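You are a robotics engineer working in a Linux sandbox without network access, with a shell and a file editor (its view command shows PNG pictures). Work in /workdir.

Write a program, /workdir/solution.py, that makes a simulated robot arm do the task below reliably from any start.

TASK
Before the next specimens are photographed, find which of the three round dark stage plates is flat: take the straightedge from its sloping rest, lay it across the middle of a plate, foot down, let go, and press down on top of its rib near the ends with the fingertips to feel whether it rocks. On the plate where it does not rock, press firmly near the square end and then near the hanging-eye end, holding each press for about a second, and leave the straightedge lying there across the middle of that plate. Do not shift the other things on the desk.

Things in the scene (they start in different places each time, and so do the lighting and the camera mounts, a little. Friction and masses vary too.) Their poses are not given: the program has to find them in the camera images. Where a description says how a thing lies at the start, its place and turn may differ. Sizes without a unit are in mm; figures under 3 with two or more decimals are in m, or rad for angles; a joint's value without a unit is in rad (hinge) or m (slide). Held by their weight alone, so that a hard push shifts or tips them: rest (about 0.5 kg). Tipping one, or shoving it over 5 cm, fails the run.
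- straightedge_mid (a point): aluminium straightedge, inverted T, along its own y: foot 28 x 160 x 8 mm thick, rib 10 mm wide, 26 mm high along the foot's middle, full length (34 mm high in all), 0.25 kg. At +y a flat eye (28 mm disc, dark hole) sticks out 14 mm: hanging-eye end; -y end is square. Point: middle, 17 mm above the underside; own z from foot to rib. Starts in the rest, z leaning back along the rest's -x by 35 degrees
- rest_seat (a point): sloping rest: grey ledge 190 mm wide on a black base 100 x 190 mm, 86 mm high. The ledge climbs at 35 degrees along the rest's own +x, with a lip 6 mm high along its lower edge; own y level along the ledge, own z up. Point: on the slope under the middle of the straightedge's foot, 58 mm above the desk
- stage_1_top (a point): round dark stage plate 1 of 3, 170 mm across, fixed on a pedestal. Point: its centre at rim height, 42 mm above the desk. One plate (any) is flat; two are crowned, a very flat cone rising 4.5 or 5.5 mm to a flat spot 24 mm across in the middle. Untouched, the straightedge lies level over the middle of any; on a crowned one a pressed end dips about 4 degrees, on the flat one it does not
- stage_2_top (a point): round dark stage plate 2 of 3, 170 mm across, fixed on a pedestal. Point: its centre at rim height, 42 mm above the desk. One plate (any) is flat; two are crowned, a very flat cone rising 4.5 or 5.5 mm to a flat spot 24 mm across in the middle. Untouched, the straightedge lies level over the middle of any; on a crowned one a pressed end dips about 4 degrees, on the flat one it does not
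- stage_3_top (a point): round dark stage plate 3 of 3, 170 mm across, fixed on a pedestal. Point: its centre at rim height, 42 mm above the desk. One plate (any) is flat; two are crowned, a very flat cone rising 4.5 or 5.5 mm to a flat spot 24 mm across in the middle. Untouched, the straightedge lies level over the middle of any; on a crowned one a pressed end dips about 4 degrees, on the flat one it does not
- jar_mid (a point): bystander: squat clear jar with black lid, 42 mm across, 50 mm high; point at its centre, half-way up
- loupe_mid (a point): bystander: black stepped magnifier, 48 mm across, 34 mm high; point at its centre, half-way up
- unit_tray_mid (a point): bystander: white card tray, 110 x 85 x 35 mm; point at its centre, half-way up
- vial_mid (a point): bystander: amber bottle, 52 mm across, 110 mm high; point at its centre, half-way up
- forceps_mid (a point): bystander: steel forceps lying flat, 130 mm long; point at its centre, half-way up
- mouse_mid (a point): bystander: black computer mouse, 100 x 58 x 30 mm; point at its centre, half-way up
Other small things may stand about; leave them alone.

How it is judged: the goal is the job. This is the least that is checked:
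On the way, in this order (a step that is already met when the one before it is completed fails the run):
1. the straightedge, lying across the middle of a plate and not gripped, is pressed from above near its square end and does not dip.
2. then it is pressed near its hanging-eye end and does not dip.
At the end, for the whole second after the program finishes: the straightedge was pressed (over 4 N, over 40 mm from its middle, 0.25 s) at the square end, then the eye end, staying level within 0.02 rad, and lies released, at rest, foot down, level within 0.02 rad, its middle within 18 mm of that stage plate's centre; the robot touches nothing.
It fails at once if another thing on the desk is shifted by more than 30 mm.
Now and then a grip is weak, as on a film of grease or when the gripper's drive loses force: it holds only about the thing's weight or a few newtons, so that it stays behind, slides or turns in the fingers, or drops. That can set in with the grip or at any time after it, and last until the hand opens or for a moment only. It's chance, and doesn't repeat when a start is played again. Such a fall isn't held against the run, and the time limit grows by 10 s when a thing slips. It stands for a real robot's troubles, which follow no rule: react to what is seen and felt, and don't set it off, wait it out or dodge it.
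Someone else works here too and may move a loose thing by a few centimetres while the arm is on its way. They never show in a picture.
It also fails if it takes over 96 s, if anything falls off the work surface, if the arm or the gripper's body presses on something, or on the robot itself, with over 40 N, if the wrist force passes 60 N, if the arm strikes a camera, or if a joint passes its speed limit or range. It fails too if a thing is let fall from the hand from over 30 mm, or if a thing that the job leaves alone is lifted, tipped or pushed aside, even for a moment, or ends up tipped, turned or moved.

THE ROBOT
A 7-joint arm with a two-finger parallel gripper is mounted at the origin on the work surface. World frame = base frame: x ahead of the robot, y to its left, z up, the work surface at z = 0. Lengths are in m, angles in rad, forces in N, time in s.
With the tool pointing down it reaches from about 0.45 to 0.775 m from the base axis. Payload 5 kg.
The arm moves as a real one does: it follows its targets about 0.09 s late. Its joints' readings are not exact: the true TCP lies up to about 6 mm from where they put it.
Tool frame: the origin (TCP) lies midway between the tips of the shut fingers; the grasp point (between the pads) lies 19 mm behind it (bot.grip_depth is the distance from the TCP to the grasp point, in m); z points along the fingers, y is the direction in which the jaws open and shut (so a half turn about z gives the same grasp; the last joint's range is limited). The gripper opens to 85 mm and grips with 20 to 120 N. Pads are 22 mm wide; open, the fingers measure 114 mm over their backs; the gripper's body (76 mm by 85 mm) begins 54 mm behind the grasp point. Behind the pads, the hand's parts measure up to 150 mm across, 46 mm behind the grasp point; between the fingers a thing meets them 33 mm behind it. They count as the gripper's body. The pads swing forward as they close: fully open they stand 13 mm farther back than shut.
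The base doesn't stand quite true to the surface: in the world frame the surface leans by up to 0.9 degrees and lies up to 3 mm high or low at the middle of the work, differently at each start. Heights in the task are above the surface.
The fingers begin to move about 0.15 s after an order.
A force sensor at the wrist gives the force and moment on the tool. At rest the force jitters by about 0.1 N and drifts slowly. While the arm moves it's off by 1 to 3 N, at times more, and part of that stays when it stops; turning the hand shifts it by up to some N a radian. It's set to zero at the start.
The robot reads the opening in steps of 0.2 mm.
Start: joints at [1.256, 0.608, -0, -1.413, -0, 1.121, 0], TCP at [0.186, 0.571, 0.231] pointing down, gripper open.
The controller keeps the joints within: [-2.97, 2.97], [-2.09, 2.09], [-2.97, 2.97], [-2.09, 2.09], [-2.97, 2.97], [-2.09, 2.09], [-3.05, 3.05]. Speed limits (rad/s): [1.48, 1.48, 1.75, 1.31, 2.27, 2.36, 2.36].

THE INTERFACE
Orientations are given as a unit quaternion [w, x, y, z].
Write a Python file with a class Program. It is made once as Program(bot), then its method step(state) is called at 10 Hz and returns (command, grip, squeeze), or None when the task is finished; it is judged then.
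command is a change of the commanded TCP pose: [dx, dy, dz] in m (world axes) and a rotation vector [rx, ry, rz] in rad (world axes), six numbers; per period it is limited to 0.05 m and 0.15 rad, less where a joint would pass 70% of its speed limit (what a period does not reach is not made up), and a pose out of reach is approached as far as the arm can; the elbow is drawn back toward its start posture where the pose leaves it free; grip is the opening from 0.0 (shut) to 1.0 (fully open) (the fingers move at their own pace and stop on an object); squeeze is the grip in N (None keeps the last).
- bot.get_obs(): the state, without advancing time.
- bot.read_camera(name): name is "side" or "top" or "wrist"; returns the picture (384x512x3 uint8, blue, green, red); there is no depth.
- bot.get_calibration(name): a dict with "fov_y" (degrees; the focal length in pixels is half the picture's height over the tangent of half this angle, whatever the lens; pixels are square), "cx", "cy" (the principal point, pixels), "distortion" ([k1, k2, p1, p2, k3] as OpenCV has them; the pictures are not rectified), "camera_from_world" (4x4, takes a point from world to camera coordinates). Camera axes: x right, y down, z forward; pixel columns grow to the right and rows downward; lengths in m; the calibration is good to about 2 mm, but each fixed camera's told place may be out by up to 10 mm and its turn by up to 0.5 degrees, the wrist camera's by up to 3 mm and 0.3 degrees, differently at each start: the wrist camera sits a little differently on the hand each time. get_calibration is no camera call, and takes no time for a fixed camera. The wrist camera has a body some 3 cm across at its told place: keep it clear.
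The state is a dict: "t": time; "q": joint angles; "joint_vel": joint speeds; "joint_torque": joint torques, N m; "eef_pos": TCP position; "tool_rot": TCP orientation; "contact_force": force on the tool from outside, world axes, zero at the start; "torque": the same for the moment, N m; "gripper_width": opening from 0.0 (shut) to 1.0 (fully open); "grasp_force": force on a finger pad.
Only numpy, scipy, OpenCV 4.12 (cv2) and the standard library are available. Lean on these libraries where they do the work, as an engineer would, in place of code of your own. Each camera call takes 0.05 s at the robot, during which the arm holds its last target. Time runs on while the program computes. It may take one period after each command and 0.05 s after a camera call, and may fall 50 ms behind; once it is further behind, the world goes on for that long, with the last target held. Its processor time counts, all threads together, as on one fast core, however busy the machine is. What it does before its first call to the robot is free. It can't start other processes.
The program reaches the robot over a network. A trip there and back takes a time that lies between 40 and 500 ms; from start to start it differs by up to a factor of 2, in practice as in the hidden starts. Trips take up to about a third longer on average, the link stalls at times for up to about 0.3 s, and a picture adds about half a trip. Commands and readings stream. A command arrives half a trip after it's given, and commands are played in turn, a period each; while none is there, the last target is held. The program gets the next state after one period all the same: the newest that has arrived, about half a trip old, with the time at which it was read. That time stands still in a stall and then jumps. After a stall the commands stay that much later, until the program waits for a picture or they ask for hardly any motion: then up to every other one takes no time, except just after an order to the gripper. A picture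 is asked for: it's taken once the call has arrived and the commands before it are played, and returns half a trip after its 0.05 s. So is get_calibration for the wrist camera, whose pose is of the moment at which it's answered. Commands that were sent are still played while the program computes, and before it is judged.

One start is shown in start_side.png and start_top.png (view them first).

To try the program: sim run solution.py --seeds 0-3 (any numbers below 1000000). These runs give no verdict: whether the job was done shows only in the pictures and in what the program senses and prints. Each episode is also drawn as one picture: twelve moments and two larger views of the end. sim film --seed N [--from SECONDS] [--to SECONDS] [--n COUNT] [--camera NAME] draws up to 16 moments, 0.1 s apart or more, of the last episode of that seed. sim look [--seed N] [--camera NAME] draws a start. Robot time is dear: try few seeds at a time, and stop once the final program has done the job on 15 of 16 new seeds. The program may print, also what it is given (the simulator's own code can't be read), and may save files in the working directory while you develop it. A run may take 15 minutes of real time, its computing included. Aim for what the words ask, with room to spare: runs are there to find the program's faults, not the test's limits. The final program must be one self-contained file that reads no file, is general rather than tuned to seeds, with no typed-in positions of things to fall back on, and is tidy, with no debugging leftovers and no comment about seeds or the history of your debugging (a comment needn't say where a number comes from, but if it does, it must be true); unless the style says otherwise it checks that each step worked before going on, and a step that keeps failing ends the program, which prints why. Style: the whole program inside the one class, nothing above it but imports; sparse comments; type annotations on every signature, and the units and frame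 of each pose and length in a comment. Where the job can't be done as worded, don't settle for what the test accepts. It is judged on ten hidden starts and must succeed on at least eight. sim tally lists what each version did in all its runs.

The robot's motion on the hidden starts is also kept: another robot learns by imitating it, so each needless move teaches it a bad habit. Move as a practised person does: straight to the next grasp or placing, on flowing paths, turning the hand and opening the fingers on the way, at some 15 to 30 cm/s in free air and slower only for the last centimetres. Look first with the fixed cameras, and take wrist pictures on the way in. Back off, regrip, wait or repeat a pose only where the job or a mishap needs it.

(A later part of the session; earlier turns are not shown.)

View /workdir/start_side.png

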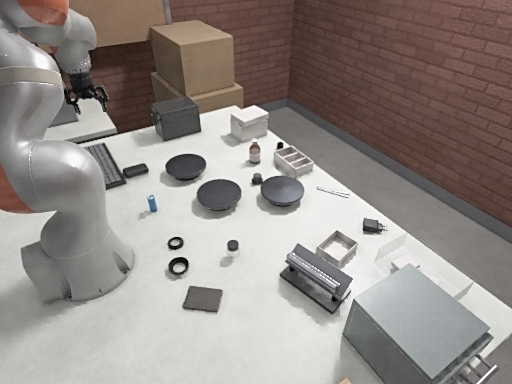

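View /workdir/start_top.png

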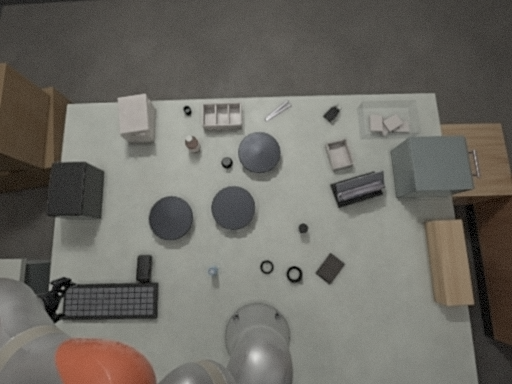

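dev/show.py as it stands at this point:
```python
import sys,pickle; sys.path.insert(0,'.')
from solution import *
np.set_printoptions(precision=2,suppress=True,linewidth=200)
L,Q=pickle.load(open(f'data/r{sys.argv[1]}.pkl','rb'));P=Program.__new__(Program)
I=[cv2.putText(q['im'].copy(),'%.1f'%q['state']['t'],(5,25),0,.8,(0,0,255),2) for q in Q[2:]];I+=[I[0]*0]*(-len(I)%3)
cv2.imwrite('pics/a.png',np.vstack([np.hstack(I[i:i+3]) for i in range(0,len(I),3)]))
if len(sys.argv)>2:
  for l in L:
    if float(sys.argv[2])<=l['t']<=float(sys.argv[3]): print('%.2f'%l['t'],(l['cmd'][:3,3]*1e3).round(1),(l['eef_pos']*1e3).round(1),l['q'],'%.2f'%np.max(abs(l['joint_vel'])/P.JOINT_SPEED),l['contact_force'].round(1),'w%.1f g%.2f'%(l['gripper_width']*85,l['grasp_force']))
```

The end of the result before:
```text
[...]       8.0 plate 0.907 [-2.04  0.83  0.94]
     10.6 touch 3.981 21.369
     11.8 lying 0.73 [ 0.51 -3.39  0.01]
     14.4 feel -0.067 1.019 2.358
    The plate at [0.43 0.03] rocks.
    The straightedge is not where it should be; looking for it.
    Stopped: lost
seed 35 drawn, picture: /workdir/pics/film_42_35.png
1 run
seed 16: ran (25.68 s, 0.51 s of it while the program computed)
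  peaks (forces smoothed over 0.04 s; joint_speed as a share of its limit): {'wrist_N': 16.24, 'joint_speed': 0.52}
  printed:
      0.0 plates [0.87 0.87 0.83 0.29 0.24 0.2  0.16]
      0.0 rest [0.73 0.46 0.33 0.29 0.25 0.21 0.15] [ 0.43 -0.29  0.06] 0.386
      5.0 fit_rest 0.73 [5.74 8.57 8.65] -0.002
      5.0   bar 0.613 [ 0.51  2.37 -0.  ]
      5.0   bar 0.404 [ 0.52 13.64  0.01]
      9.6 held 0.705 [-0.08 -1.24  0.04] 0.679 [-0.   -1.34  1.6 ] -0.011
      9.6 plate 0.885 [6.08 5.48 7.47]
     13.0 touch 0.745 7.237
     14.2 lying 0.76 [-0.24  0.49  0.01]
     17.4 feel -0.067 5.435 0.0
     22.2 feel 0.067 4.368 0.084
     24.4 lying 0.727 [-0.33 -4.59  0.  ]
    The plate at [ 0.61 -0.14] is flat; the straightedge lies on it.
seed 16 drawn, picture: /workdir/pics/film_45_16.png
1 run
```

```bash
cd /workdir; python3 dev/show.py 10 4.6 12.5 | cut -c1-200; python3 dev/show.py 10 19 20.5; cp pics/a.png pics/b.png; python3 dev/show.py 35 9.8 20;python3 - <<'E'
import pickle,numpy as np
for s in (10,25,35):
    L=pickle.load(open(f'data/r{s}.pkl','rb'))[0];k=np.argmax([np.linalg.norm(l['contact_force']) for l in L])
    for l in L[k-4:k+3]: print(s,round(l['t'],2),(l['cmd'][2,3]*1e3).round(2),(l['eef_pos'][2]*1e3).round(2),l['contact_force'].round(1),round(l['grasp_force'],1))
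E
```

View /workdir/pics/a.png

View /workdir/pics/b.png

```text
5.14 [ 356.2 -251.7  169.2] [ 355.3 -251.1  172.4] [-0.49  0.38 -0.44 -2.08  0.76  0.83  0.53] 0.01 [-0.1 -0.3 -0.1] w85.1 g0.00
5.24 [ 358.  -253.   162.9] [ 355.4 -251.1  172. ] [-0.49  0.39 -0.44 -2.08  0.76  0.83  0.53] 0.10 [0.2 0.3 0.9] w85.1 g0.00
5.34 [ 360.4 -254.8  154.4] [ 356.1 -251.5  169.7] [-0.52  0.39 -0.42 -2.08  0.78  0.84  0.5 ] 0.26 [1.2 0.6 1.2] w85.1 g0.00
5.44 [ 362.8 -256.6  145.8] [ 357.6 -252.5  164.4] [-0.57  0.42 -0.39 -2.08  0.83  0.85  0.44] 0.37 [ 0.9 -0.1  0.7] w72.8 g0.00
5.54 [ 365.2 -258.3  137.5] [ 359.8 -254.   156.5] [-0.63  0.45 -0.36 -2.08  0.9   0.87  0.33] 0.46 [ 0.2 -0.3  0. ] w58.8 g0.00
5.64 [ 367.4 -259.9  129.7] [ 362.1 -255.8  147.9] [-0.7   0.49 -0.32 -2.08  0.97  0.89  0.22] 0.49 [0.4 0.6 0.6] w46.3 g0.00
5.74 [ 369.5 -261.4  122.2] [ 364.5 -257.6  139.5] [-0.77  0.53 -0.28 -2.08  1.04  0.91  0.11] 0.49 [ 0.1 -0.1 -0.3] w45.9 g0.00
5.84 [ 371.9 -263.1  114. ] [ 366.7 -259.2  131.6] [-0.84  0.57 -0.24 -2.08  1.1   0.93 -0.01] 0.49 [ 0.5 -0.6 -0.2] w45.9 g0.00
5.94 [ 374.8 -264.5  105.2] [ 368.9 -260.8  124. ] [-0.9   0.61 -0.21 -2.08  1.16  0.95 -0.13] 0.53 [0.6 0.3 1.5] w45.9 g0.00
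6.04 [ 378.6 -264.4   97.7] [ 371.1 -262.4  116. ] [-0.96  0.66 -0.17 -2.07  1.21  0.98 -0.25] 0.45 [-0.1  1.4  0.9] w45.9 g0.00
6.14 [ 383.1 -262.4   92.4] [ 373.8 -263.9  108.1] [-1.01  0.72 -0.14 -2.06  1.24  1.02 -0.34] 0.37 [-0.7 -0.9 -1.2] w45.9 g0.00
6.24 [ 387.9 -259.6   88.1] [ 377.2 -264.4  100.2] [-1.04  0.77 -0.12 -2.04  1.26  1.05 -0.41] 0.27 [-0.8 -1.2 -1.5] w45.9 g0.00
6.34 [ 392.6 -256.6   83.9] [ 381.4 -263.1   94.1] [-1.05  0.8  -0.11 -2.02  1.28  1.06 -0.44] 0.14 [ 0.3 -0.6 -0.9] w45.9 g0.00
6.44 [ 396.6 -254.1   80.4] [ 386.1 -260.6   89.5] [-1.05  0.81 -0.1  -2.02  1.29  1.05 -0.45] 0.08 [-0.3 -0.4  0.3] w45.9 g0.00
6.54 [ 398.9 -252.6   78.3] [ 390.9 -257.7   85.4] [-1.04  0.82 -0.09 -2.02  1.31  1.04 -0.46] 0.06 [0.7 0.2 0.3] w45.9 g0.00
6.64 [ 399.5 -252.2   77.8] [ 395.1 -255.    81.7] [-1.04  0.83 -0.08 -2.02  1.32  1.03 -0.47] 0.05 [ 1.2  0.5 -0.6] w45.9 g0.00
6.74 [ 399.5 -252.2   77.7] [ 398.  -253.1   79.1] [-1.04  0.83 -0.07 -2.02  1.32  1.02 -0.47] 0.10 [ 0.8  0.3 -0.1] w45.9 g0.00
6.84 [ 399.5 -252.2   77.7] [ 399.2 -252.3   78. ] [-1.05  0.84 -0.05 -2.02  1.32  1.01 -0.47] 0.09 [0.4 0.1 0.1] w45.9 g0.00
6.94 [ 399.5 -252.2   77.7] [ 399.5 -252.2   77.8] [-1.06  0.84 -0.04 -2.02  1.31  1.   -0.47] 0.06 [ 0.5 -0.1  0.2] w45.9 g0.00
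7.04 [ 399.5 -252.2   77.7] [ 399.5 -252.2   77.8] [-1.07  0.84 -0.03 -2.02  1.31  1.   -0.47] 0.01 [ 0.3 -0.1  0.1] w45.9 g0.00
7.14 [ 399.5 -252.2   77.7] [ 399.5 -252.2   77.8] [-1.07  0.84 -0.03 -2.02  1.31  1.   -0.47] 0.00 [ 0.7 -0.4 -0.1] w34.1 g0.00
7.24 [ 399.5 -252.2   77.7] [ 399.5 -252.2   77.7] [-1.07  0.84 -0.03 -2.02  1.31  1.   -0.47] 0.00 [0.3 0.  0.1] w19.2 g0.00
7.34 [ 399.5 -252.2   78.4] [ 399.8 -252.3   78.1] [-1.07  0.84 -0.03 -2.02  1.31  1.   -0.47] 0.00 [-0.1 -1.2  8.3] w8.6 g69.43
7.44 [ 399.5 -252.2   82.8] [ 399.8 -252.2   78.1] [-1.07  0.84 -0.03 -2.02  1.31  1.   -0.47] 0.00 [ 1.  -1.6  8. ] w8.6 g69.25
7.54 [ 399.5 -252.2   94.9] [ 399.6 -252.2   78.3] [-1.07  0.84 -0.03 -2.02  1.31  1.   -0.46] 0.02 [ 1.1 -0.1 -3.4] w8.6 g68.29
7.64 [ 399.9 -252.2  115.1] [ 399.4 -252.1   81.4] [-1.07  0.83 -0.03 -2.02  1.31  1.   -0.46] 0.10 [ 0.2 -0.3 -5.1] w8.6 g68.35
7.74 [ 403.3 -252.5  135.5] [ 399.4 -252.2   90.9] [-1.06  0.8  -0.04 -2.03  1.3   1.   -0.44] 0.22 [ 0.4 -0.6 -5.1] w8.6 g68.35
7.84 [ 413.  -253.4  147.1] [ 399.8 -252.3  108.1] [-1.06  0.76 -0.03 -2.03  1.27  1.01 -0.39] 0.33 [-0.5 -0.2 -3. ] w8.6 g68.36
7.94 [ 428.1 -254.4  149.9] [ 402.3 -252.6  128. ] [-1.06  0.71 -0.03 -2.03  1.24  1.02 -0.33] 0.33 [-2.4 -0.5  0.2] w8.6 g68.38
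8.04 [ 445.1 -255.   150. ] [ 409.8 -253.3  142.4] [-1.05  0.68 -0.02 -2.01  1.2   1.02 -0.24] 0.43 [-2.1 -0.4 -0.5] w8.6 g68.40
8.14 [ 462.3 -255.2  150. ] [ 422.8 -254.3  148.4] [-1.01  0.67 -0.03 -1.97  1.15  1.03 -0.12] 0.50 [-1.   1.1 -1.9] w8.6 g68.43
8.24 [ 479.3 -254.9  150. ] [ 439.1 -254.9  149.8] [-0.97  0.68 -0.03 -1.91  1.1   1.03 -0.  ] 0.52 [-0.6  0.6 -1.9] w8.6 g68.44
8.34 [ 495.6 -254.1  150. ] [ 456.1 -255.3  149.9] [-0.92  0.7  -0.03 -1.85  1.05  1.04  0.12] 0.51 [ 0.4 -0.  -2.3] w8.6 g68.35
8.44 [ 511.2 -253.   150. ] [ 473.2 -255.1  149.9] [-0.88  0.72 -0.03 -1.78  1.    1.06  0.24] 0.53 [ 0.5 -0.1 -2.3] w8.6 g68.32
8.54 [ 526.1 -251.6  150. ] [ 489.8 -254.5  149.9] [-0.85  0.74 -0.03 -1.71  0.95  1.08  0.35] 0.54 [ 0.3 -0.5 -3.4] w8.6 g68.31
8.64 [ 540.4 -250.   150. ] [ 505.7 -253.5  149.9] [-0.82  0.77 -0.03 -1.64  0.91  1.11  0.46] 0.54 [-0.4  0.2 -1.7] w8.6 g68.30
8.74 [ 554.  -248.1  150. ] [ 520.9 -252.2  149.9] [-0.79  0.8  -0.03 -1.57  0.86  1.14  0.55] 0.53 [-0.1 -0.2 -3.5] w8.6 g68.30
8.84 [ 566.8 -246.   149.6] [ 535.4 -250.6  149.9] [-0.77  0.83 -0.02 -1.5   0.83  1.17  0.64] 0.54 [-0.5 -0.  -3.4] w8.6 g68.29
8.94 [ 576.9 -244.2  145.7] [ 549.2 -248.8  149.9] [-0.74  0.86 -0.02 -1.43  0.79  1.21  0.72] 0.53 [-0.4 -0.  -3.2] w8.6 g68.29
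9.04 [ 582.2 -243.2  135.6] [ 562.3 -246.8  149.6] [-0.73  0.89 -0.01 -1.36  0.76  1.25  0.8 ] 0.51 [ 1.4  0.2 -2.2] w8.6 g68.30
9.14 [ 583.4 -243.   124.5] [ 573.3 -244.9  146.8] [-0.71  0.93 -0.01 -1.3   0.74  1.28  0.86] 0.40 [ 2.6  0.8 -0.6] w8.6 g68.30
9.24 [ 583.5 -243.   119. ] [ 580.2 -243.6  138.9] [-0.71  0.96  0.   -1.26  0.72  1.29  0.89] 0.22 [ 2.  -0.1 -2.3] w8.6 g68.29
9.34 [ 583.5 -243.   118.2] [ 582.9 -243.1  128.4] [-0.71  0.98  0.02 -1.24  0.71  1.28  0.9 ] 0.13 [ 1.2 -0.5 -4.6] w8.6 g68.27
9.44 [ 583.5 -243.   118.2] [ 583.3 -242.9  120.9] [-0.72  0.99  0.03 -1.24  0.7   1.27  0.9 ] 0.07 [ 0.3 -0.5 -4.4] w8.6 g68.27
9.54 [ 583.6 -243.   117.5] [ 583.3 -242.9  118.4] [-0.72  1.    0.04 -1.24  0.69  1.27  0.91] 0.07 [ 0.1  0.1 -3.5] w8.6 g68.29
9.86 [ 584.4 -242.9  113.3] [ 583.4 -243.   118. ] [-0.73  1.    0.06 -1.24  0.68  1.26  0.91] 0.02 [ 0.1  0.  -3. ] w8.6 g68.30
9.96 [ 586.1 -242.8  103.8] [ 583.6 -243.   117.4] [-0.74  1.    0.07 -1.24  0.67  1.26  0.92] 0.06 [-0.2 -0.1 -1.7] w8.6 g68.30
10.06 [ 588.3 -242.7   91.2] [ 584.2 -243.   114. ] [-0.74  1.01  0.08 -1.24  0.66  1.25  0.92] 0.06 [-0.4 -0.4 -1.3] w8.6 g68.28
10.16 [ 589.8 -242.5   80. ] [ 585.7 -243.   106. ] [-0.74  1.02  0.09 -1.23  0.65  1.23  0.92] 0.11 [-0.  -0.1 -1.8] w8.6 g68.25
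10.26 [ 590.4 -242.5   72.3] [ 587.7 -242.7   94.4] [-0.74  1.04  0.09 -1.23  0.64  1.22  0.92] 0.13 [ 0.1 -0.6 -2.6] w8.6 g68.22
10.36 [ 590.5 -242.5   68.5] [ 589.3 -242.6   83. ] [-0.74  1.06  0.1  -1.22  0.63  1.2   0.92] 0.12 [ 1.   0.1 -4.6] w8.6 g68.21
10.46 [ 590.5 -242.5   67.4] [ 590.1 -242.5   74.5] [-0.75  1.07  0.11 -1.21  0.62  1.19  0.92] 0.08 [ 1.3 -0.7 -5. ] w8.6 g68.21
10.56 [ 590.5 -242.5   67.3] [ 590.3 -242.5   69.8] [-0.75  1.08  0.12 -1.21  0.62  1.18  0.92] 0.05 [ 0.4 -0.6 -3.8] w8.6 g68.22
10.66 [ 590.5 -242.5   67.3] [ 590.7 -242.3   69. ] [-0.75  1.08  0.13 -1.21  0.61  1.18  0.93] 0.05 [-5.8 -3.  34.9] w8.6 g73.07
10.76 [ 590.5 -242.5   67.3] [ 590.9 -242.3   69. ] [-0.76  1.08  0.13 -1.21  0.6   1.17  0.93] 0.05 [-6.6 -2.5 37. ] w8.6 g73.30
10.86 [ 590.5 -242.5   67.3] [ 590.9 -242.3   69. ] [-0.76  1.08  0.14 -1.21  0.6   1.17  0.93] 0.04 [-6.6 -2.5 36.7] w8.6 g73.29
10.96 [ 590.5 -242.5   67.3] [ 590.9 -242.3   69. ] [-0.77  1.08  0.15 -1.21  0.59  1.17  0.94] 0.04 [-6.8 -2.4 36.6] w8.6 g73.29
11.06 [ 590.5 -242.5   67.3] [ 590.9 -242.3   69. ] [-0.77  1.08  0.16 -1.21  0.58  1.17  0.94] 0.04 [-7.  -2.4 36.8] w8.6 g73.29
11.16 [ 590.5 -242.5   67.3] [ 590.9 -242.3   69. ] [-0.77  1.08  0.16 -1.21  0.58  1.17  0.94] 0.04 [-7.  -2.7 36.7] w8.6 g73.29
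11.26 [ 590.5 -242.5   67.3] [ 590.9 -242.3   69. ] [-0.78  1.08  0.17 -1.21  0.57  1.16  0.95] 0.04 [-7.4 -2.5 36.6] w8.6 g73.29
11.36 [ 590.5 -242.5   67.3] [ 590.9 -242.3   69. ] [-0.78  1.08  0.18 -1.21  0.56  1.16  0.95] 0.04 [-7.  -2.7 36.9] w8.6 g73.29
11.46 [ 590.5 -242.5   67.3] [ 590.8 -242.3   68.9] [-0.78  1.09  0.18 -1.21  0.56  1.16  0.95] 0.03 [-7.3 -2.3 36.6] w8.6 g73.29
11.56 [ 590.5 -242.5   67.3] [ 590.8 -242.3   68.9] [-0.79  1.09  0.19 -1.21  0.55  1.16  0.95] 0.03 [-7.3 -2.6 36.6] w8.6 g73.29
11.66 [ 590.5 -242.5   67.3] [ 590.8 -242.3   68.9] [-0.79  1.09  0.19 -1.21  0.55  1.16  0.96] 0.03 [-7.1 -2.6 36.6] w8.6 g73.29
11.76 [ 590.5 -242.5   67.3] [ 590.8 -242.3   68.9] [-0.79  1.09  0.2  -1.21  0.54  1.16  0.96] 0.03 [-7.3 -2.7 36.8] w8.6 g73.29
11.86 [ 590.5 -242.5   67.3] [ 590.8 -242.3   68.9] [-0.8   1.09  0.2  -1.21  0.54  1.15  0.96] 0.03 [-7.1 -2.5 36.9] w8.6 g73.29
11.96 [ 590.5 -242.5   67.3] [ 590.8 -242.3   68.9] [-0.8   1.09  0.21 -1.21  0.53  1.15  0.96] 0.03 [-7.3 -2.4 36.7] w8.6 g73.29
12.06 [ 590.5 -242.5   67.3] [ 590.8 -242.3   68.9] [-0.8   1.09  0.21 -1.21  0.53  1.15  0.97] 0.03 [-7.4 -2.6 36.6] w8.6 g73.29
12.16 [ 590.5 -242.5   67.3] [ 590.8 -242.3   68.9] [-0.8   1.09  0.22 -1.21  0.52  1.15  0.97] 0.02 [-7.3 -2.5 36.7] w8.6 g73.29
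12.26 [ 590.5 -242.5   67.3] [ 590.8 -242.3   68.9] [-0.81  1.09  0.22 -1.21  0.52  1.15  0.97] 0.02 [-7.3 -2.4 36.7] w8.6 g73.29
12.36 [ 590.5 -242.5   67.3] [ 590.8 -242.3   68.9] [-0.81  1.09  0.23 -1.21  0.52  1.15  0.97] 0.02 [-7.4 -2.6 36.7] w8.6 g73.29
12.46 [ 590.5 -242.5   67.3] [ 590.8 -242.3   68.9] [-0.81  1.09  0.23 -1.21  0.51  1.15  0.98] 0.02 [-7.7 -2.7 36.9] w8.6 g73.29
19.06 [ 590.5 -242.5   67.3] [ 590.9 -242.3   68.9] [-0.86  1.1   0.32 -1.21  0.43  1.13  1.02] 0.00 [-6.8 -1.7 35.3] w8.6 g73.15
19.16 [ 590.5 -242.5   67.3] [ 590.9 -242.2   68.9] [-0.86  1.1   0.32 -1.21  0.43  1.13  1.02] 0.00 [-6.8 -2.  35.4] w8.6 g73.15
19.26 [ 590.5 -242.5   67.3] [ 590.9 -242.2   68.9] [-0.86  1.1   0.32 -1.21  0.43  1.13  1.02] 0.00 [-6.6 -1.9 35.8] w8.6 g73.15
19.36 [ 590.5 -242.5   67.3] [ 590.9 -242.2   68.9] [-0.86  1.1   0.32 -1.21  0.43  1.13  1.02] 0.00 [-6.5 -1.8 35.4] w8.6 g73.14
19.46 [ 590.5 -242.5   67.3] [ 590.9 -242.2   68.9] [-0.86  1.1   0.32 -1.21  0.43  1.13  1.02] 0.00 [-6.5 -1.8 35.7] w8.6 g73.14
19.56 [ 590.5 -242.5   67.3] [ 590.9 -242.2   68.9] [-0.86  1.1   0.32 -1.21  0.43  1.13  1.02] 0.00 [-6.5 -1.9 35.5] w8.6 g73.14
19.66 [ 590.5 -242.5   68.9] [ 590.9 -242.2   68.9] [-0.86  1.1   0.32 -1.21  0.43  1.13  1.02] 0.00 [-6.5 -1.9 35.5] w8.6 g73.14
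19.76 [ 590.5 -242.5   68.9] [ 590.9 -242.2   68.9] [-0.86  1.1   0.32 -1.21  0.43  1.13  1.02] 0.00 [-5.9 -1.6 33.3] w8.6 g72.99
19.86 [ 590.5 -242.5   68.9] [ 590.8 -242.2   69.2] [-0.86  1.1   0.32 -1.21  0.42  1.12  1.02] 0.01 [0.7 2.7 8.7] w8.6 g69.32
19.96 [ 590.5 -242.5   69.6] [ 590.5 -242.5   68.9] [-0.86  1.1   0.32 -1.21  0.42  1.12  1.02] 0.00 [ 0.  -0.4  0.1] w20.6 g0.00
20.06 [ 590.5 -242.6   73.1] [ 590.5 -242.5   68.9] [-0.86  1.1   0.32 -1.21  0.42  1.12  1.02] 0.00 [ 0.2 -0.3  0.2] w31.8 g0.00
20.16 [ 590.3 -243.1   79.2] [ 590.5 -242.4   69.4] [-0.86  1.1   0.32 -1.21  0.42  1.12  1.03] 0.02 [ 0.4 -0.  -1. ] w32.0 g0.00
20.26 [ 589.9 -244.3   85. ] [ 590.3 -242.6   71.8] [-0.86  1.09  0.32 -1.22  0.42  1.12  1.03] 0.09 [ 0.1 -0.4 -1.7] w32.0 g0.00
20.36 [ 589.4 -245.7   89.2] [ 590.1 -243.1   76.7] [-0.84  1.07  0.31 -1.23  0.41  1.11  1.05] 0.22 [ 0.8 -1.9 -1.8] w32.0 g0.00
20.46 [ 588.8 -247.2   92.9] [ 589.7 -244.1   82.2] [-0.81  1.03  0.28 -1.25  0.38  1.08  1.09] 0.33 [-0.2 -2.3  0.4] w32.0 g0.00
9.88 [430.4  36.3  62.7] [430.3  36.3  63.4] [ 0.16  0.59 -0.09 -2.03  0.1   0.52  1.4 ] 0.01 [-0.3  0.3 -2.9] w8.6 g68.17
9.98 [430.4  36.3  62.4] [430.3  36.3  63.1] [ 0.16  0.59 -0.09 -2.03  0.1   0.52  1.4 ] 0.00 [-0.3  0.6 -3. ] w8.6 g68.17
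10.08 [430.4  36.3  62.1] [430.3  36.3  62.8] [ 0.16  0.59 -0.09 -2.03  0.1   0.52  1.4 ] 0.02 [-0.2  0.5 -3.1] w8.6 g68.17
10.18 [430.4  36.3  61.7] [430.3  36.3  62.5] [ 0.16  0.59 -0.09 -2.03  0.1   0.52  1.41] 0.01 [-0.3  0.4 -2.9] w8.6 g68.17
10.28 [430.4  36.3  61.4] [430.3  36.3  62.2] [ 0.16  0.59 -0.09 -2.03  0.1   0.52  1.41] 0.02 [ 0.   0.5 -3.1] w8.6 g68.17
10.38 [430.4  36.3  61.1] [430.3  36.3  61.8] [ 0.15  0.59 -0.09 -2.03  0.1   0.52  1.41] 0.01 [-0.1  0.4 -2.8] w8.6 g68.17
10.48 [430.4  36.3  60.8] [430.3  36.3  61.5] [ 0.15  0.59 -0.08 -2.03  0.1   0.52  1.41] 0.00 [-0.3  0.4 -2.7] w8.6 g68.17
10.58 [430.4  36.3  61.4] [430.4  36.3  61.4] [ 0.15  0.59 -0.08 -2.03  0.09  0.52  1.41] 0.00 [-4.6 -0.9 18.5] w8.6 g71.27
10.68 [430.4  36.3  61.4] [430.4  36.3  61.3] [ 0.15  0.59 -0.08 -2.03  0.09  0.52  1.41] 0.01 [-8.1 -0.  36.4] w8.6 g74.00
10.78 [430.4  36.3  61.4] [430.5  36.3  61.4] [ 0.15  0.59 -0.08 -2.03  0.09  0.52  1.41] 0.00 [-2.6  0.2 10.5] w8.6 g70.45
10.88 [430.4  36.3  62.1] [430.4  36.3  61.4] [ 0.15  0.59 -0.08 -2.03  0.09  0.52  1.41] 0.00 [-0.4  0.7 -0.1] w18.2 g0.00
10.98 [430.4  36.2  66.3] [430.4  36.3  61.4] [ 0.15  0.59 -0.08 -2.03  0.09  0.52  1.41] 0.00 [-0.5  0.6  0.1] w31.6 g0.00
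11.08 [430.5  35.7  75.9] [430.4  36.3  61.7] [ 0.15  0.59 -0.08 -2.03  0.09  0.52  1.41] 0.01 [-0.1  0.5 -0.2] w32.0 g0.00
11.18 [430.6  34.7  87.3] [430.3  36.3  64.3] [ 0.15  0.59 -0.08 -2.03  0.09  0.53  1.41] 0.06 [ 0.4  0.2 -1.3] w32.0 g0.00
11.28 [430.7  34.   94.5] [430.4  35.9  71.2] [ 0.15  0.57 -0.08 -2.03  0.08  0.54  1.42] 0.14 [-0.2  1.1 -1. ] w32.0 g0.00
11.38 [430.8  33.7  96.8] [430.5  35.2  81.5] [ 0.15  0.55 -0.08 -2.03  0.08  0.57  1.42] 0.17 [-0.2  1.1  0.4] w32.0 g0.00
11.48 [430.8  33.7  96.9] [430.8  34.4  90.6] [ 0.15  0.53 -0.08 -2.03  0.07  0.59  1.42] 0.11 [-0.1  0.1  0.7] w32.0 g0.00
11.58 [430.8  33.7  96.9] [430.9  33.9  95.4] [ 0.15  0.52 -0.08 -2.03  0.07  0.6   1.42] 0.04 [-0.4  0.4  0.2] w32.0 g0.00
11.68 [431.   32.9  96.9] [430.9  33.7  96.8] [ 0.15  0.51 -0.08 -2.03  0.07  0.6   1.42] 0.01 [-0.3  0.2  0.2] w32.0 g0.00
11.94 [432.2  28.   97. ] [430.8  33.7  96.9] [ 0.14  0.51 -0.08 -2.03  0.07  0.6   1.42] 0.00 [-0.4  0.4  0.2] w32.0 g0.00
12.04 [434.7  16.6  97.2] [430.9  33.2  96.9] [ 0.14  0.51 -0.08 -2.03  0.07  0.6   1.42] 0.03 [-0.1  1.1 -0.1] w32.0 g0.00
12.14 [437.7   0.9  97.4] [431.7  30.   97. ] [ 0.13  0.51 -0.07 -2.03  0.06  0.6   1.42] 0.08 [-0.5  0.6  0. ] w21.2 g0.00
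12.24 [440.2 -15.3  97.5] [433.5  22.2  97.1] [ 0.11  0.52 -0.07 -2.02  0.06  0.61  1.4 ] 0.16 [-0.8  1.5 -0.2] w6.3 g0.00
12.34 [441.7 -28.   96.5] [436.3   8.9  97.3] [ 0.08  0.52 -0.08 -2.02  0.07  0.61  1.37] 0.23 [-0.5  0.7 -0.1] w0.0 g0.00
12.44 [442.3 -34.3  93.6] [439.   -6.8  97.5] [ 0.05  0.52 -0.08 -2.01  0.07  0.61  1.34] 0.24 [-0.4  0.2  0. ] w0.0 g0.00
12.54 [442.4 -35.7  89.7] [441.  -21.2  97. ] [ 0.02  0.53 -0.08 -2.    0.07  0.62  1.3 ] 0.19 [-0.3 -0.5  0.4] w0.0 g0.00
12.64 [442.4 -35.7  86.9] [442.  -30.8  95. ] [-0.01  0.53 -0.08 -2.    0.07  0.61  1.28] 0.11 [-0.2 -0.8  0. ] w0.0 g0.00
12.74 [442.4 -35.7  86. ] [442.4 -34.8  91.7] [-0.02  0.54 -0.08 -2.    0.07  0.61  1.27] 0.06 [ 0.1 -0.3  0.2] w0.0 g0.00
12.84 [442.4 -35.7  85.9] [442.4 -35.7  88.4] [-0.02  0.55 -0.07 -2.    0.07  0.6   1.27] 0.04 [-0.2  0.5  0.2] w0.0 g0.00
12.94 [442.4 -35.7  85.9] [442.4 -35.7  86.6] [-0.02  0.55 -0.07 -2.    0.07  0.59  1.27] 0.01 [ 0.3 -0.   0.1] w0.0 g0.00
13.04 [442.4 -35.7  85.6] [442.4 -35.7  86. ] [-0.02  0.55 -0.07 -2.    0.07  0.59  1.27] 0.00 [0.2 0.5 0. ] w0.0 g0.00
13.14 [442.4 -35.7  85.3] [442.4 -35.7  85.9] [-0.02  0.55 -0.07 -2.    0.07  0.59  1.27] 0.01 [-0.2  0.2 -0. ] w0.0 g0.00
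13.24 [442.4 -35.7  85. ] [442.4 -35.7  85.7] [-0.02  0.55 -0.07 -2.    0.07  0.59  1.27] 0.00 [0.  0.4 0.2] w0.0 g0.00
13.34 [442.4 -35.7  84.7] [442.4 -35.7  85.4] [-0.02  0.56 -0.07 -2.    0.07  0.59  1.27] 0.01 [-0.4  0.  -0.1] w0.0 g0.00
13.44 [442.4 -35.7  84.5] [442.4 -35.7  85.2] [-0.03  0.56 -0.07 -2.    0.06  0.59  1.28] 0.01 [ 0.1  0.4 -0.2] w0.0 g0.00
13.54 [442.4 -35.7  84.2] [442.5 -35.7  84.9] [-0.03  0.56 -0.07 -2.    0.06  0.59  1.28] 0.01 [ 0.1 -0.4  1.2] w0.0 g0.63
13.64 [442.4 -35.7  83.9] [442.5 -35.8  84.6] [-0.03  0.56 -0.06 -2.    0.06  0.59  1.28] 0.01 [-0.1 -0.5  1.2] w0.0 g0.70
13.74 [442.4 -35.7  83.7] [442.5 -35.8  84.4] [-0.03  0.56 -0.06 -2.    0.06  0.59  1.28] 0.00 [ 0.2 -0.6  1.4] w0.0 g0.74
13.84 [442.4 -35.7  83.4] [442.5 -35.8  84.1] [-0.03  0.56 -0.06 -2.    0.06  0.59  1.28] 0.00 [ 0.1 -0.6  1.4] w0.0 g0.78
13.94 [442.4 -35.7  83.2] [442.5 -35.8  83.9] [-0.03  0.56 -0.06 -2.    0.06  0.59  1.28] 0.00 [ 0.2 -0.6  1.5] w0.0 g0.81
14.04 [442.4 -35.7  82.9] [442.5 -35.8  83.6] [-0.03  0.56 -0.06 -2.    0.06  0.59  1.28] 0.00 [-0.1 -0.7  1.5] w0.0 g0.83
14.14 [442.4 -35.7  82.6] [442.5 -35.7  83.3] [-0.03  0.56 -0.06 -2.    0.06  0.59  1.28] 0.01 [ 0.5 -0.6  1.4] w0.0 g0.86
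14.24 [442.4 -35.7  82.4] [442.5 -35.8  83.1] [-0.03  0.56 -0.06 -2.    0.06  0.59  1.28] 0.01 [ 0.2 -0.8  1.5] w0.0 g0.88
14.34 [442.4 -35.7  82.1] [442.5 -35.8  82.8] [-0.03  0.56 -0.06 -2.    0.06  0.59  1.28] 0.00 [ 0.2 -0.3  1.4] w0.0 g0.91
14.44 [442.4 -35.7  82.5] [442.5 -35.8  82.6] [-0.03  0.56 -0.06 -2.    0.06  0.58  1.28] 0.01 [ 0.1 -0.8  1.6] w0.0 g0.94
14.54 [442.4 -35.7  84.6] [442.5 -35.8  82.3] [-0.03  0.56 -0.06 -2.    0.06  0.58  1.28] 0.00 [-0.  -0.5  1.7] w0.0 g0.97
14.64 [442.4 -34.6  89. ] [442.5 -35.8  82.4] [-0.03  0.56 -0.06 -2.    0.06  0.58  1.28] 0.01 [ 0.2 -0.4  1.4] w0.0 g0.87
14.74 [441.8 -28.9  93.3] [442.4 -35.6  83.6] [-0.03  0.56 -0.06 -2.    0.06  0.59  1.28] 0.03 [-0.   0.8  0.2] w0.0 g0.29
14.84 [440.5 -16.7  95.2] [442.4 -35.1  86.8] [-0.03  0.55 -0.06 -2.    0.05  0.59  1.29] 0.06 [-0.3 -0.1 -0.5] w9.6 g0.00
14.94 [438.2  -0.7  95.4] [442.1 -31.7  91. ] [-0.02  0.54 -0.06 -2.    0.05  0.6   1.3 ] 0.09 [ 0.3 -0.4  0.4] w24.5 g0.00
15.04 [435.4  15.1  95.1] [441.2 -22.8  94.1] [-0.    0.53 -0.06 -2.    0.05  0.61  1.32] 0.18 [ 0.1 -1.   0.8] w39.4 g0.00
15.14 [432.9  26.5  93. ] [439.5  -8.8  95.2] [ 0.03  0.53 -0.06 -2.01  0.05  0.61  1.35] 0.23 [-0.3 -0.1  0.1] w45.9 g0.00
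15.24 [431.7  31.6  88.2] [436.9   6.9  95.2] [ 0.06  0.52 -0.06 -2.01  0.05  0.6   1.39] 0.24 [-0.6  1.7 -0.2] w45.9 g0.00
15.34 [431.5  32.4  81.5] [434.3  20.5  94. ] [ 0.09  0.52 -0.05 -2.02  0.05  0.6   1.42] 0.18 [-0.9  1.6  0.9] w45.9 g0.00
15.44 [431.5  32.4  74.5] [432.5  28.8  90.6] [ 0.11  0.53 -0.05 -2.03  0.05  0.59  1.44] 0.08 [-0.2  0.7  1. ] w45.9 g0.00
15.54 [431.5  32.4  68. ] [431.7  31.9  84.9] [ 0.11  0.54 -0.05 -2.03  0.05  0.57  1.44] 0.09 [0.1 1.4 0.3] w45.9 g0.00
15.64 [431.5  32.4  63.5] [431.6  32.4  78.1] [ 0.11  0.56 -0.05 -2.03  0.05  0.56  1.45] 0.10 [-0.2  0.9 -0.2] w45.9 g0.00
15.74 [431.5  32.4  61.7] [431.5  32.4  71.4] [ 0.11  0.57 -0.05 -2.03  0.05  0.54  1.44] 0.10 [-0.3  0.4 -0.2] w45.9 g0.00
15.84 [431.5  32.4  61.4] [431.5  32.4  65.9] [ 0.11  0.58 -0.04 -2.03  0.05  0.53  1.44] 0.07 [-0.3  0.3  0.4] w45.9 g0.00
15.94 [431.5  32.4  61.4] [431.4  32.4  62.7] [ 0.11  0.59 -0.04 -2.03  0.05  0.52  1.45] 0.03 [ 0.1  0.3 -0.2] w45.9 g0.00
16.04 [431.5  32.4  61.4] [431.5  32.4  61.6] [ 0.11  0.59 -0.04 -2.03  0.05  0.52  1.45] 0.01 [-0.   0.2  0.2] w45.9 g0.00
16.14 [431.5  32.4  61.4] [431.5  32.4  61.4] [ 0.11  0.59 -0.04 -2.03  0.04  0.52  1.45] 0.01 [-0.1  0.   0.1] w45.9 g0.00
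16.24 [431.5  32.4  61.4] [431.5  32.4  61.4] [ 0.11  0.59 -0.04 -2.03  0.04  0.52  1.45] 0.01 [-0.1  0.4 -0.1] w36.5 g0.00
16.34 [431.5  32.4  61.4] [431.5  32.4  61.4] [ 0.11  0.59 -0.04 -2.03  0.04  0.52  1.45] 0.00 [-0.1  0.4  0.2] w21.6 g0.00
16.44 [431.5  32.4  62.1] [431.6  32.4  61.5] [ 0.11  0.59 -0.04 -2.03  0.04  0.52  1.45] 0.01 [-1.2 -0.2 16.5] w8.6 g69.85
16.54 [431.5  32.4  66.5] [431.6  32.4  61.6] [ 0.11  0.59 -0.04 -2.03  0.04  0.52  1.45] 0.00 [-1.5 -0.1  9.7] w8.6 g68.93
16.64 [431.5  32.4  78.6] [431.5  32.4  61.8] [ 0.11  0.59 -0.04 -2.03  0.04  0.52  1.45] 0.01 [-0.3  0.7 -3.6] w8.6 g68.16
16.74 [431.5  32.4  99.3] [431.4  32.4  64.4] [ 0.11  0.59 -0.04 -2.03  0.04  0.53  1.45] 0.07 [-0.5  0.4 -2.1] w9.6 g15.41
16.84 [433.2  31.7 123.6] [431.3  32.4  72.7] [ 0.11  0.57 -0.04 -2.03  0.04  0.55  1.45] 0.18 [ 0.   0.  -2.7] w9.6 g11.37
16.94 [442.   28.  141.7] [431.4  32.4  88.9] [ 0.11  0.53 -0.04 -2.03  0.04  0.58  1.45] 0.30 [-0.4  0.3 -0.9] w7.1 g0.00
17.04 [454.7  22.3 146.8] [432.5  32.1 111.1] [ 0.11  0.48 -0.04 -2.02  0.03  0.64  1.46] 0.32 [-1.3  1.   0.5] w0.0 g0.00
17.14 [462.   18.9 149.8] [438.   29.9 131.9] [ 0.11  0.45 -0.05 -2.    0.03  0.7   1.45] 0.23 [-1.5  1.   1.3] w0.0 g0.00
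17.24 [464.7  17.6 150.9] [448.7  25.3 143.6] [ 0.1   0.44 -0.05 -1.96  0.03  0.74  1.45] 0.28 [-0.8  0.2  0.8] w0.0 g0.00
17.34 [464.7  17.6 152.2] [458.2  20.8 148.1] [ 0.09  0.45 -0.05 -1.93  0.03  0.76  1.44] 0.18 [0.5 0.8 0.2] w0.0 g0.00
17.44 [464.7  17.6 160.7] [463.1  18.4 150.2] [ 0.08  0.46 -0.05 -1.92  0.03  0.77  1.44] 0.08 [0.1 0.6 0.2] w0.0 g0.00
17.54 [464.7  17.6 179.9] [464.6  17.7 151.5] [ 0.08  0.46 -0.05 -1.91  0.03  0.77  1.44] 0.02 [ 0.7  0.  -1. ] w0.0 g0.00
17.64 [464.7  17.6 202.2] [464.6  17.6 156.6] [ 0.08  0.45 -0.05 -1.91  0.03  0.79  1.44] 0.10 [ 0.4 -0.1 -1.9] w9.6 g0.00
17.74 [464.7  17.6 215.9] [464.6  17.6 170.4] [ 0.08  0.42 -0.05 -1.9   0.03  0.82  1.44] 0.21 [ 0.1  0.6 -1.1] w24.5 g0.00
17.84 [464.7  17.6 219.8] [464.8  17.7 190.7] [ 0.08  0.39 -0.05 -1.88  0.03  0.87  1.45] 0.24 [-0.2  0.7  0.2] w39.4 g0.00
17.94 [464.7  17.6 220. ] [464.9  17.6 208.4] [ 0.08  0.36 -0.05 -1.87  0.02  0.91  1.45] 0.15 [-0.7  1.1  1.7] w54.1 g0.00
18.04 [464.7  17.6 220. ] [464.9  17.7 217.4] [ 0.08  0.35 -0.05 -1.86  0.02  0.93  1.45] 0.05 [-0.4  0.8  0.5] w68.6 g0.00
18.46 [464.7  17.6 220. ] [464.7  17.6 220. ] [ 0.08  0.35 -0.05 -1.86  0.02  0.94  1.45] 0.00 [-0.2  0.6  0.1] w85.1 g0.00
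10 12.06 67.33 68.93 [-7.4 -2.6 36.6] 73.3
10 12.16 67.33 68.93 [-7.3 -2.5 36.7] 73.3
10 12.26 67.33 68.92 [-7.3 -2.4 36.7] 73.3
10 12.36 67.33 68.92 [-7.4 -2.6 36.7] 73.3
10 12.46 67.33 68.92 [-7.7 -2.7 36.9] 73.3
10 12.56 67.33 68.92 [-6.6 -2.2 35.8] 73.2
10 12.66 67.33 68.91 [-6.7 -2.3 35.8] 73.2
25 4.93 71.55 71.67 [-0.4  0.1  0.1] 0.0
25 5.03 71.55 71.56 [-0.5  0.   0.5] 0.0
25 5.13 71.55 71.56 [-0.4 -0.   0.2] 0.0
25 5.23 71.55 71.55 [-0.6  0.1  0.6] 0.0
25 5.33 72.23 72.72 [ 8.5  1.7 37.2] 70.6
25 5.43 76.65 72.73 [ 8.6  1.3 34.9] 70.1
25 5.53 88.57 72.88 [ 8.4  0.3 20. ] 68.7
35 10.28 61.42 62.17 [ 0.   0.5 -3.1] 68.2
35 10.38 61.1 61.85 [-0.1  0.4 -2.8] 68.2
35 10.48 60.78 61.53 [-0.3  0.4 -2.7] 68.2
35 10.58 61.38 61.38 [-4.6 -0.9 18.5] 71.3
35 10.68 61.38 61.3 [-8.1 -0.  36.4] 74.0
35 10.78 61.38 61.42 [-2.6  0.2 10.5] 70.4
35 10.88 62.06 61.39 [-0.4  0.7 -0.1] 0.0
```

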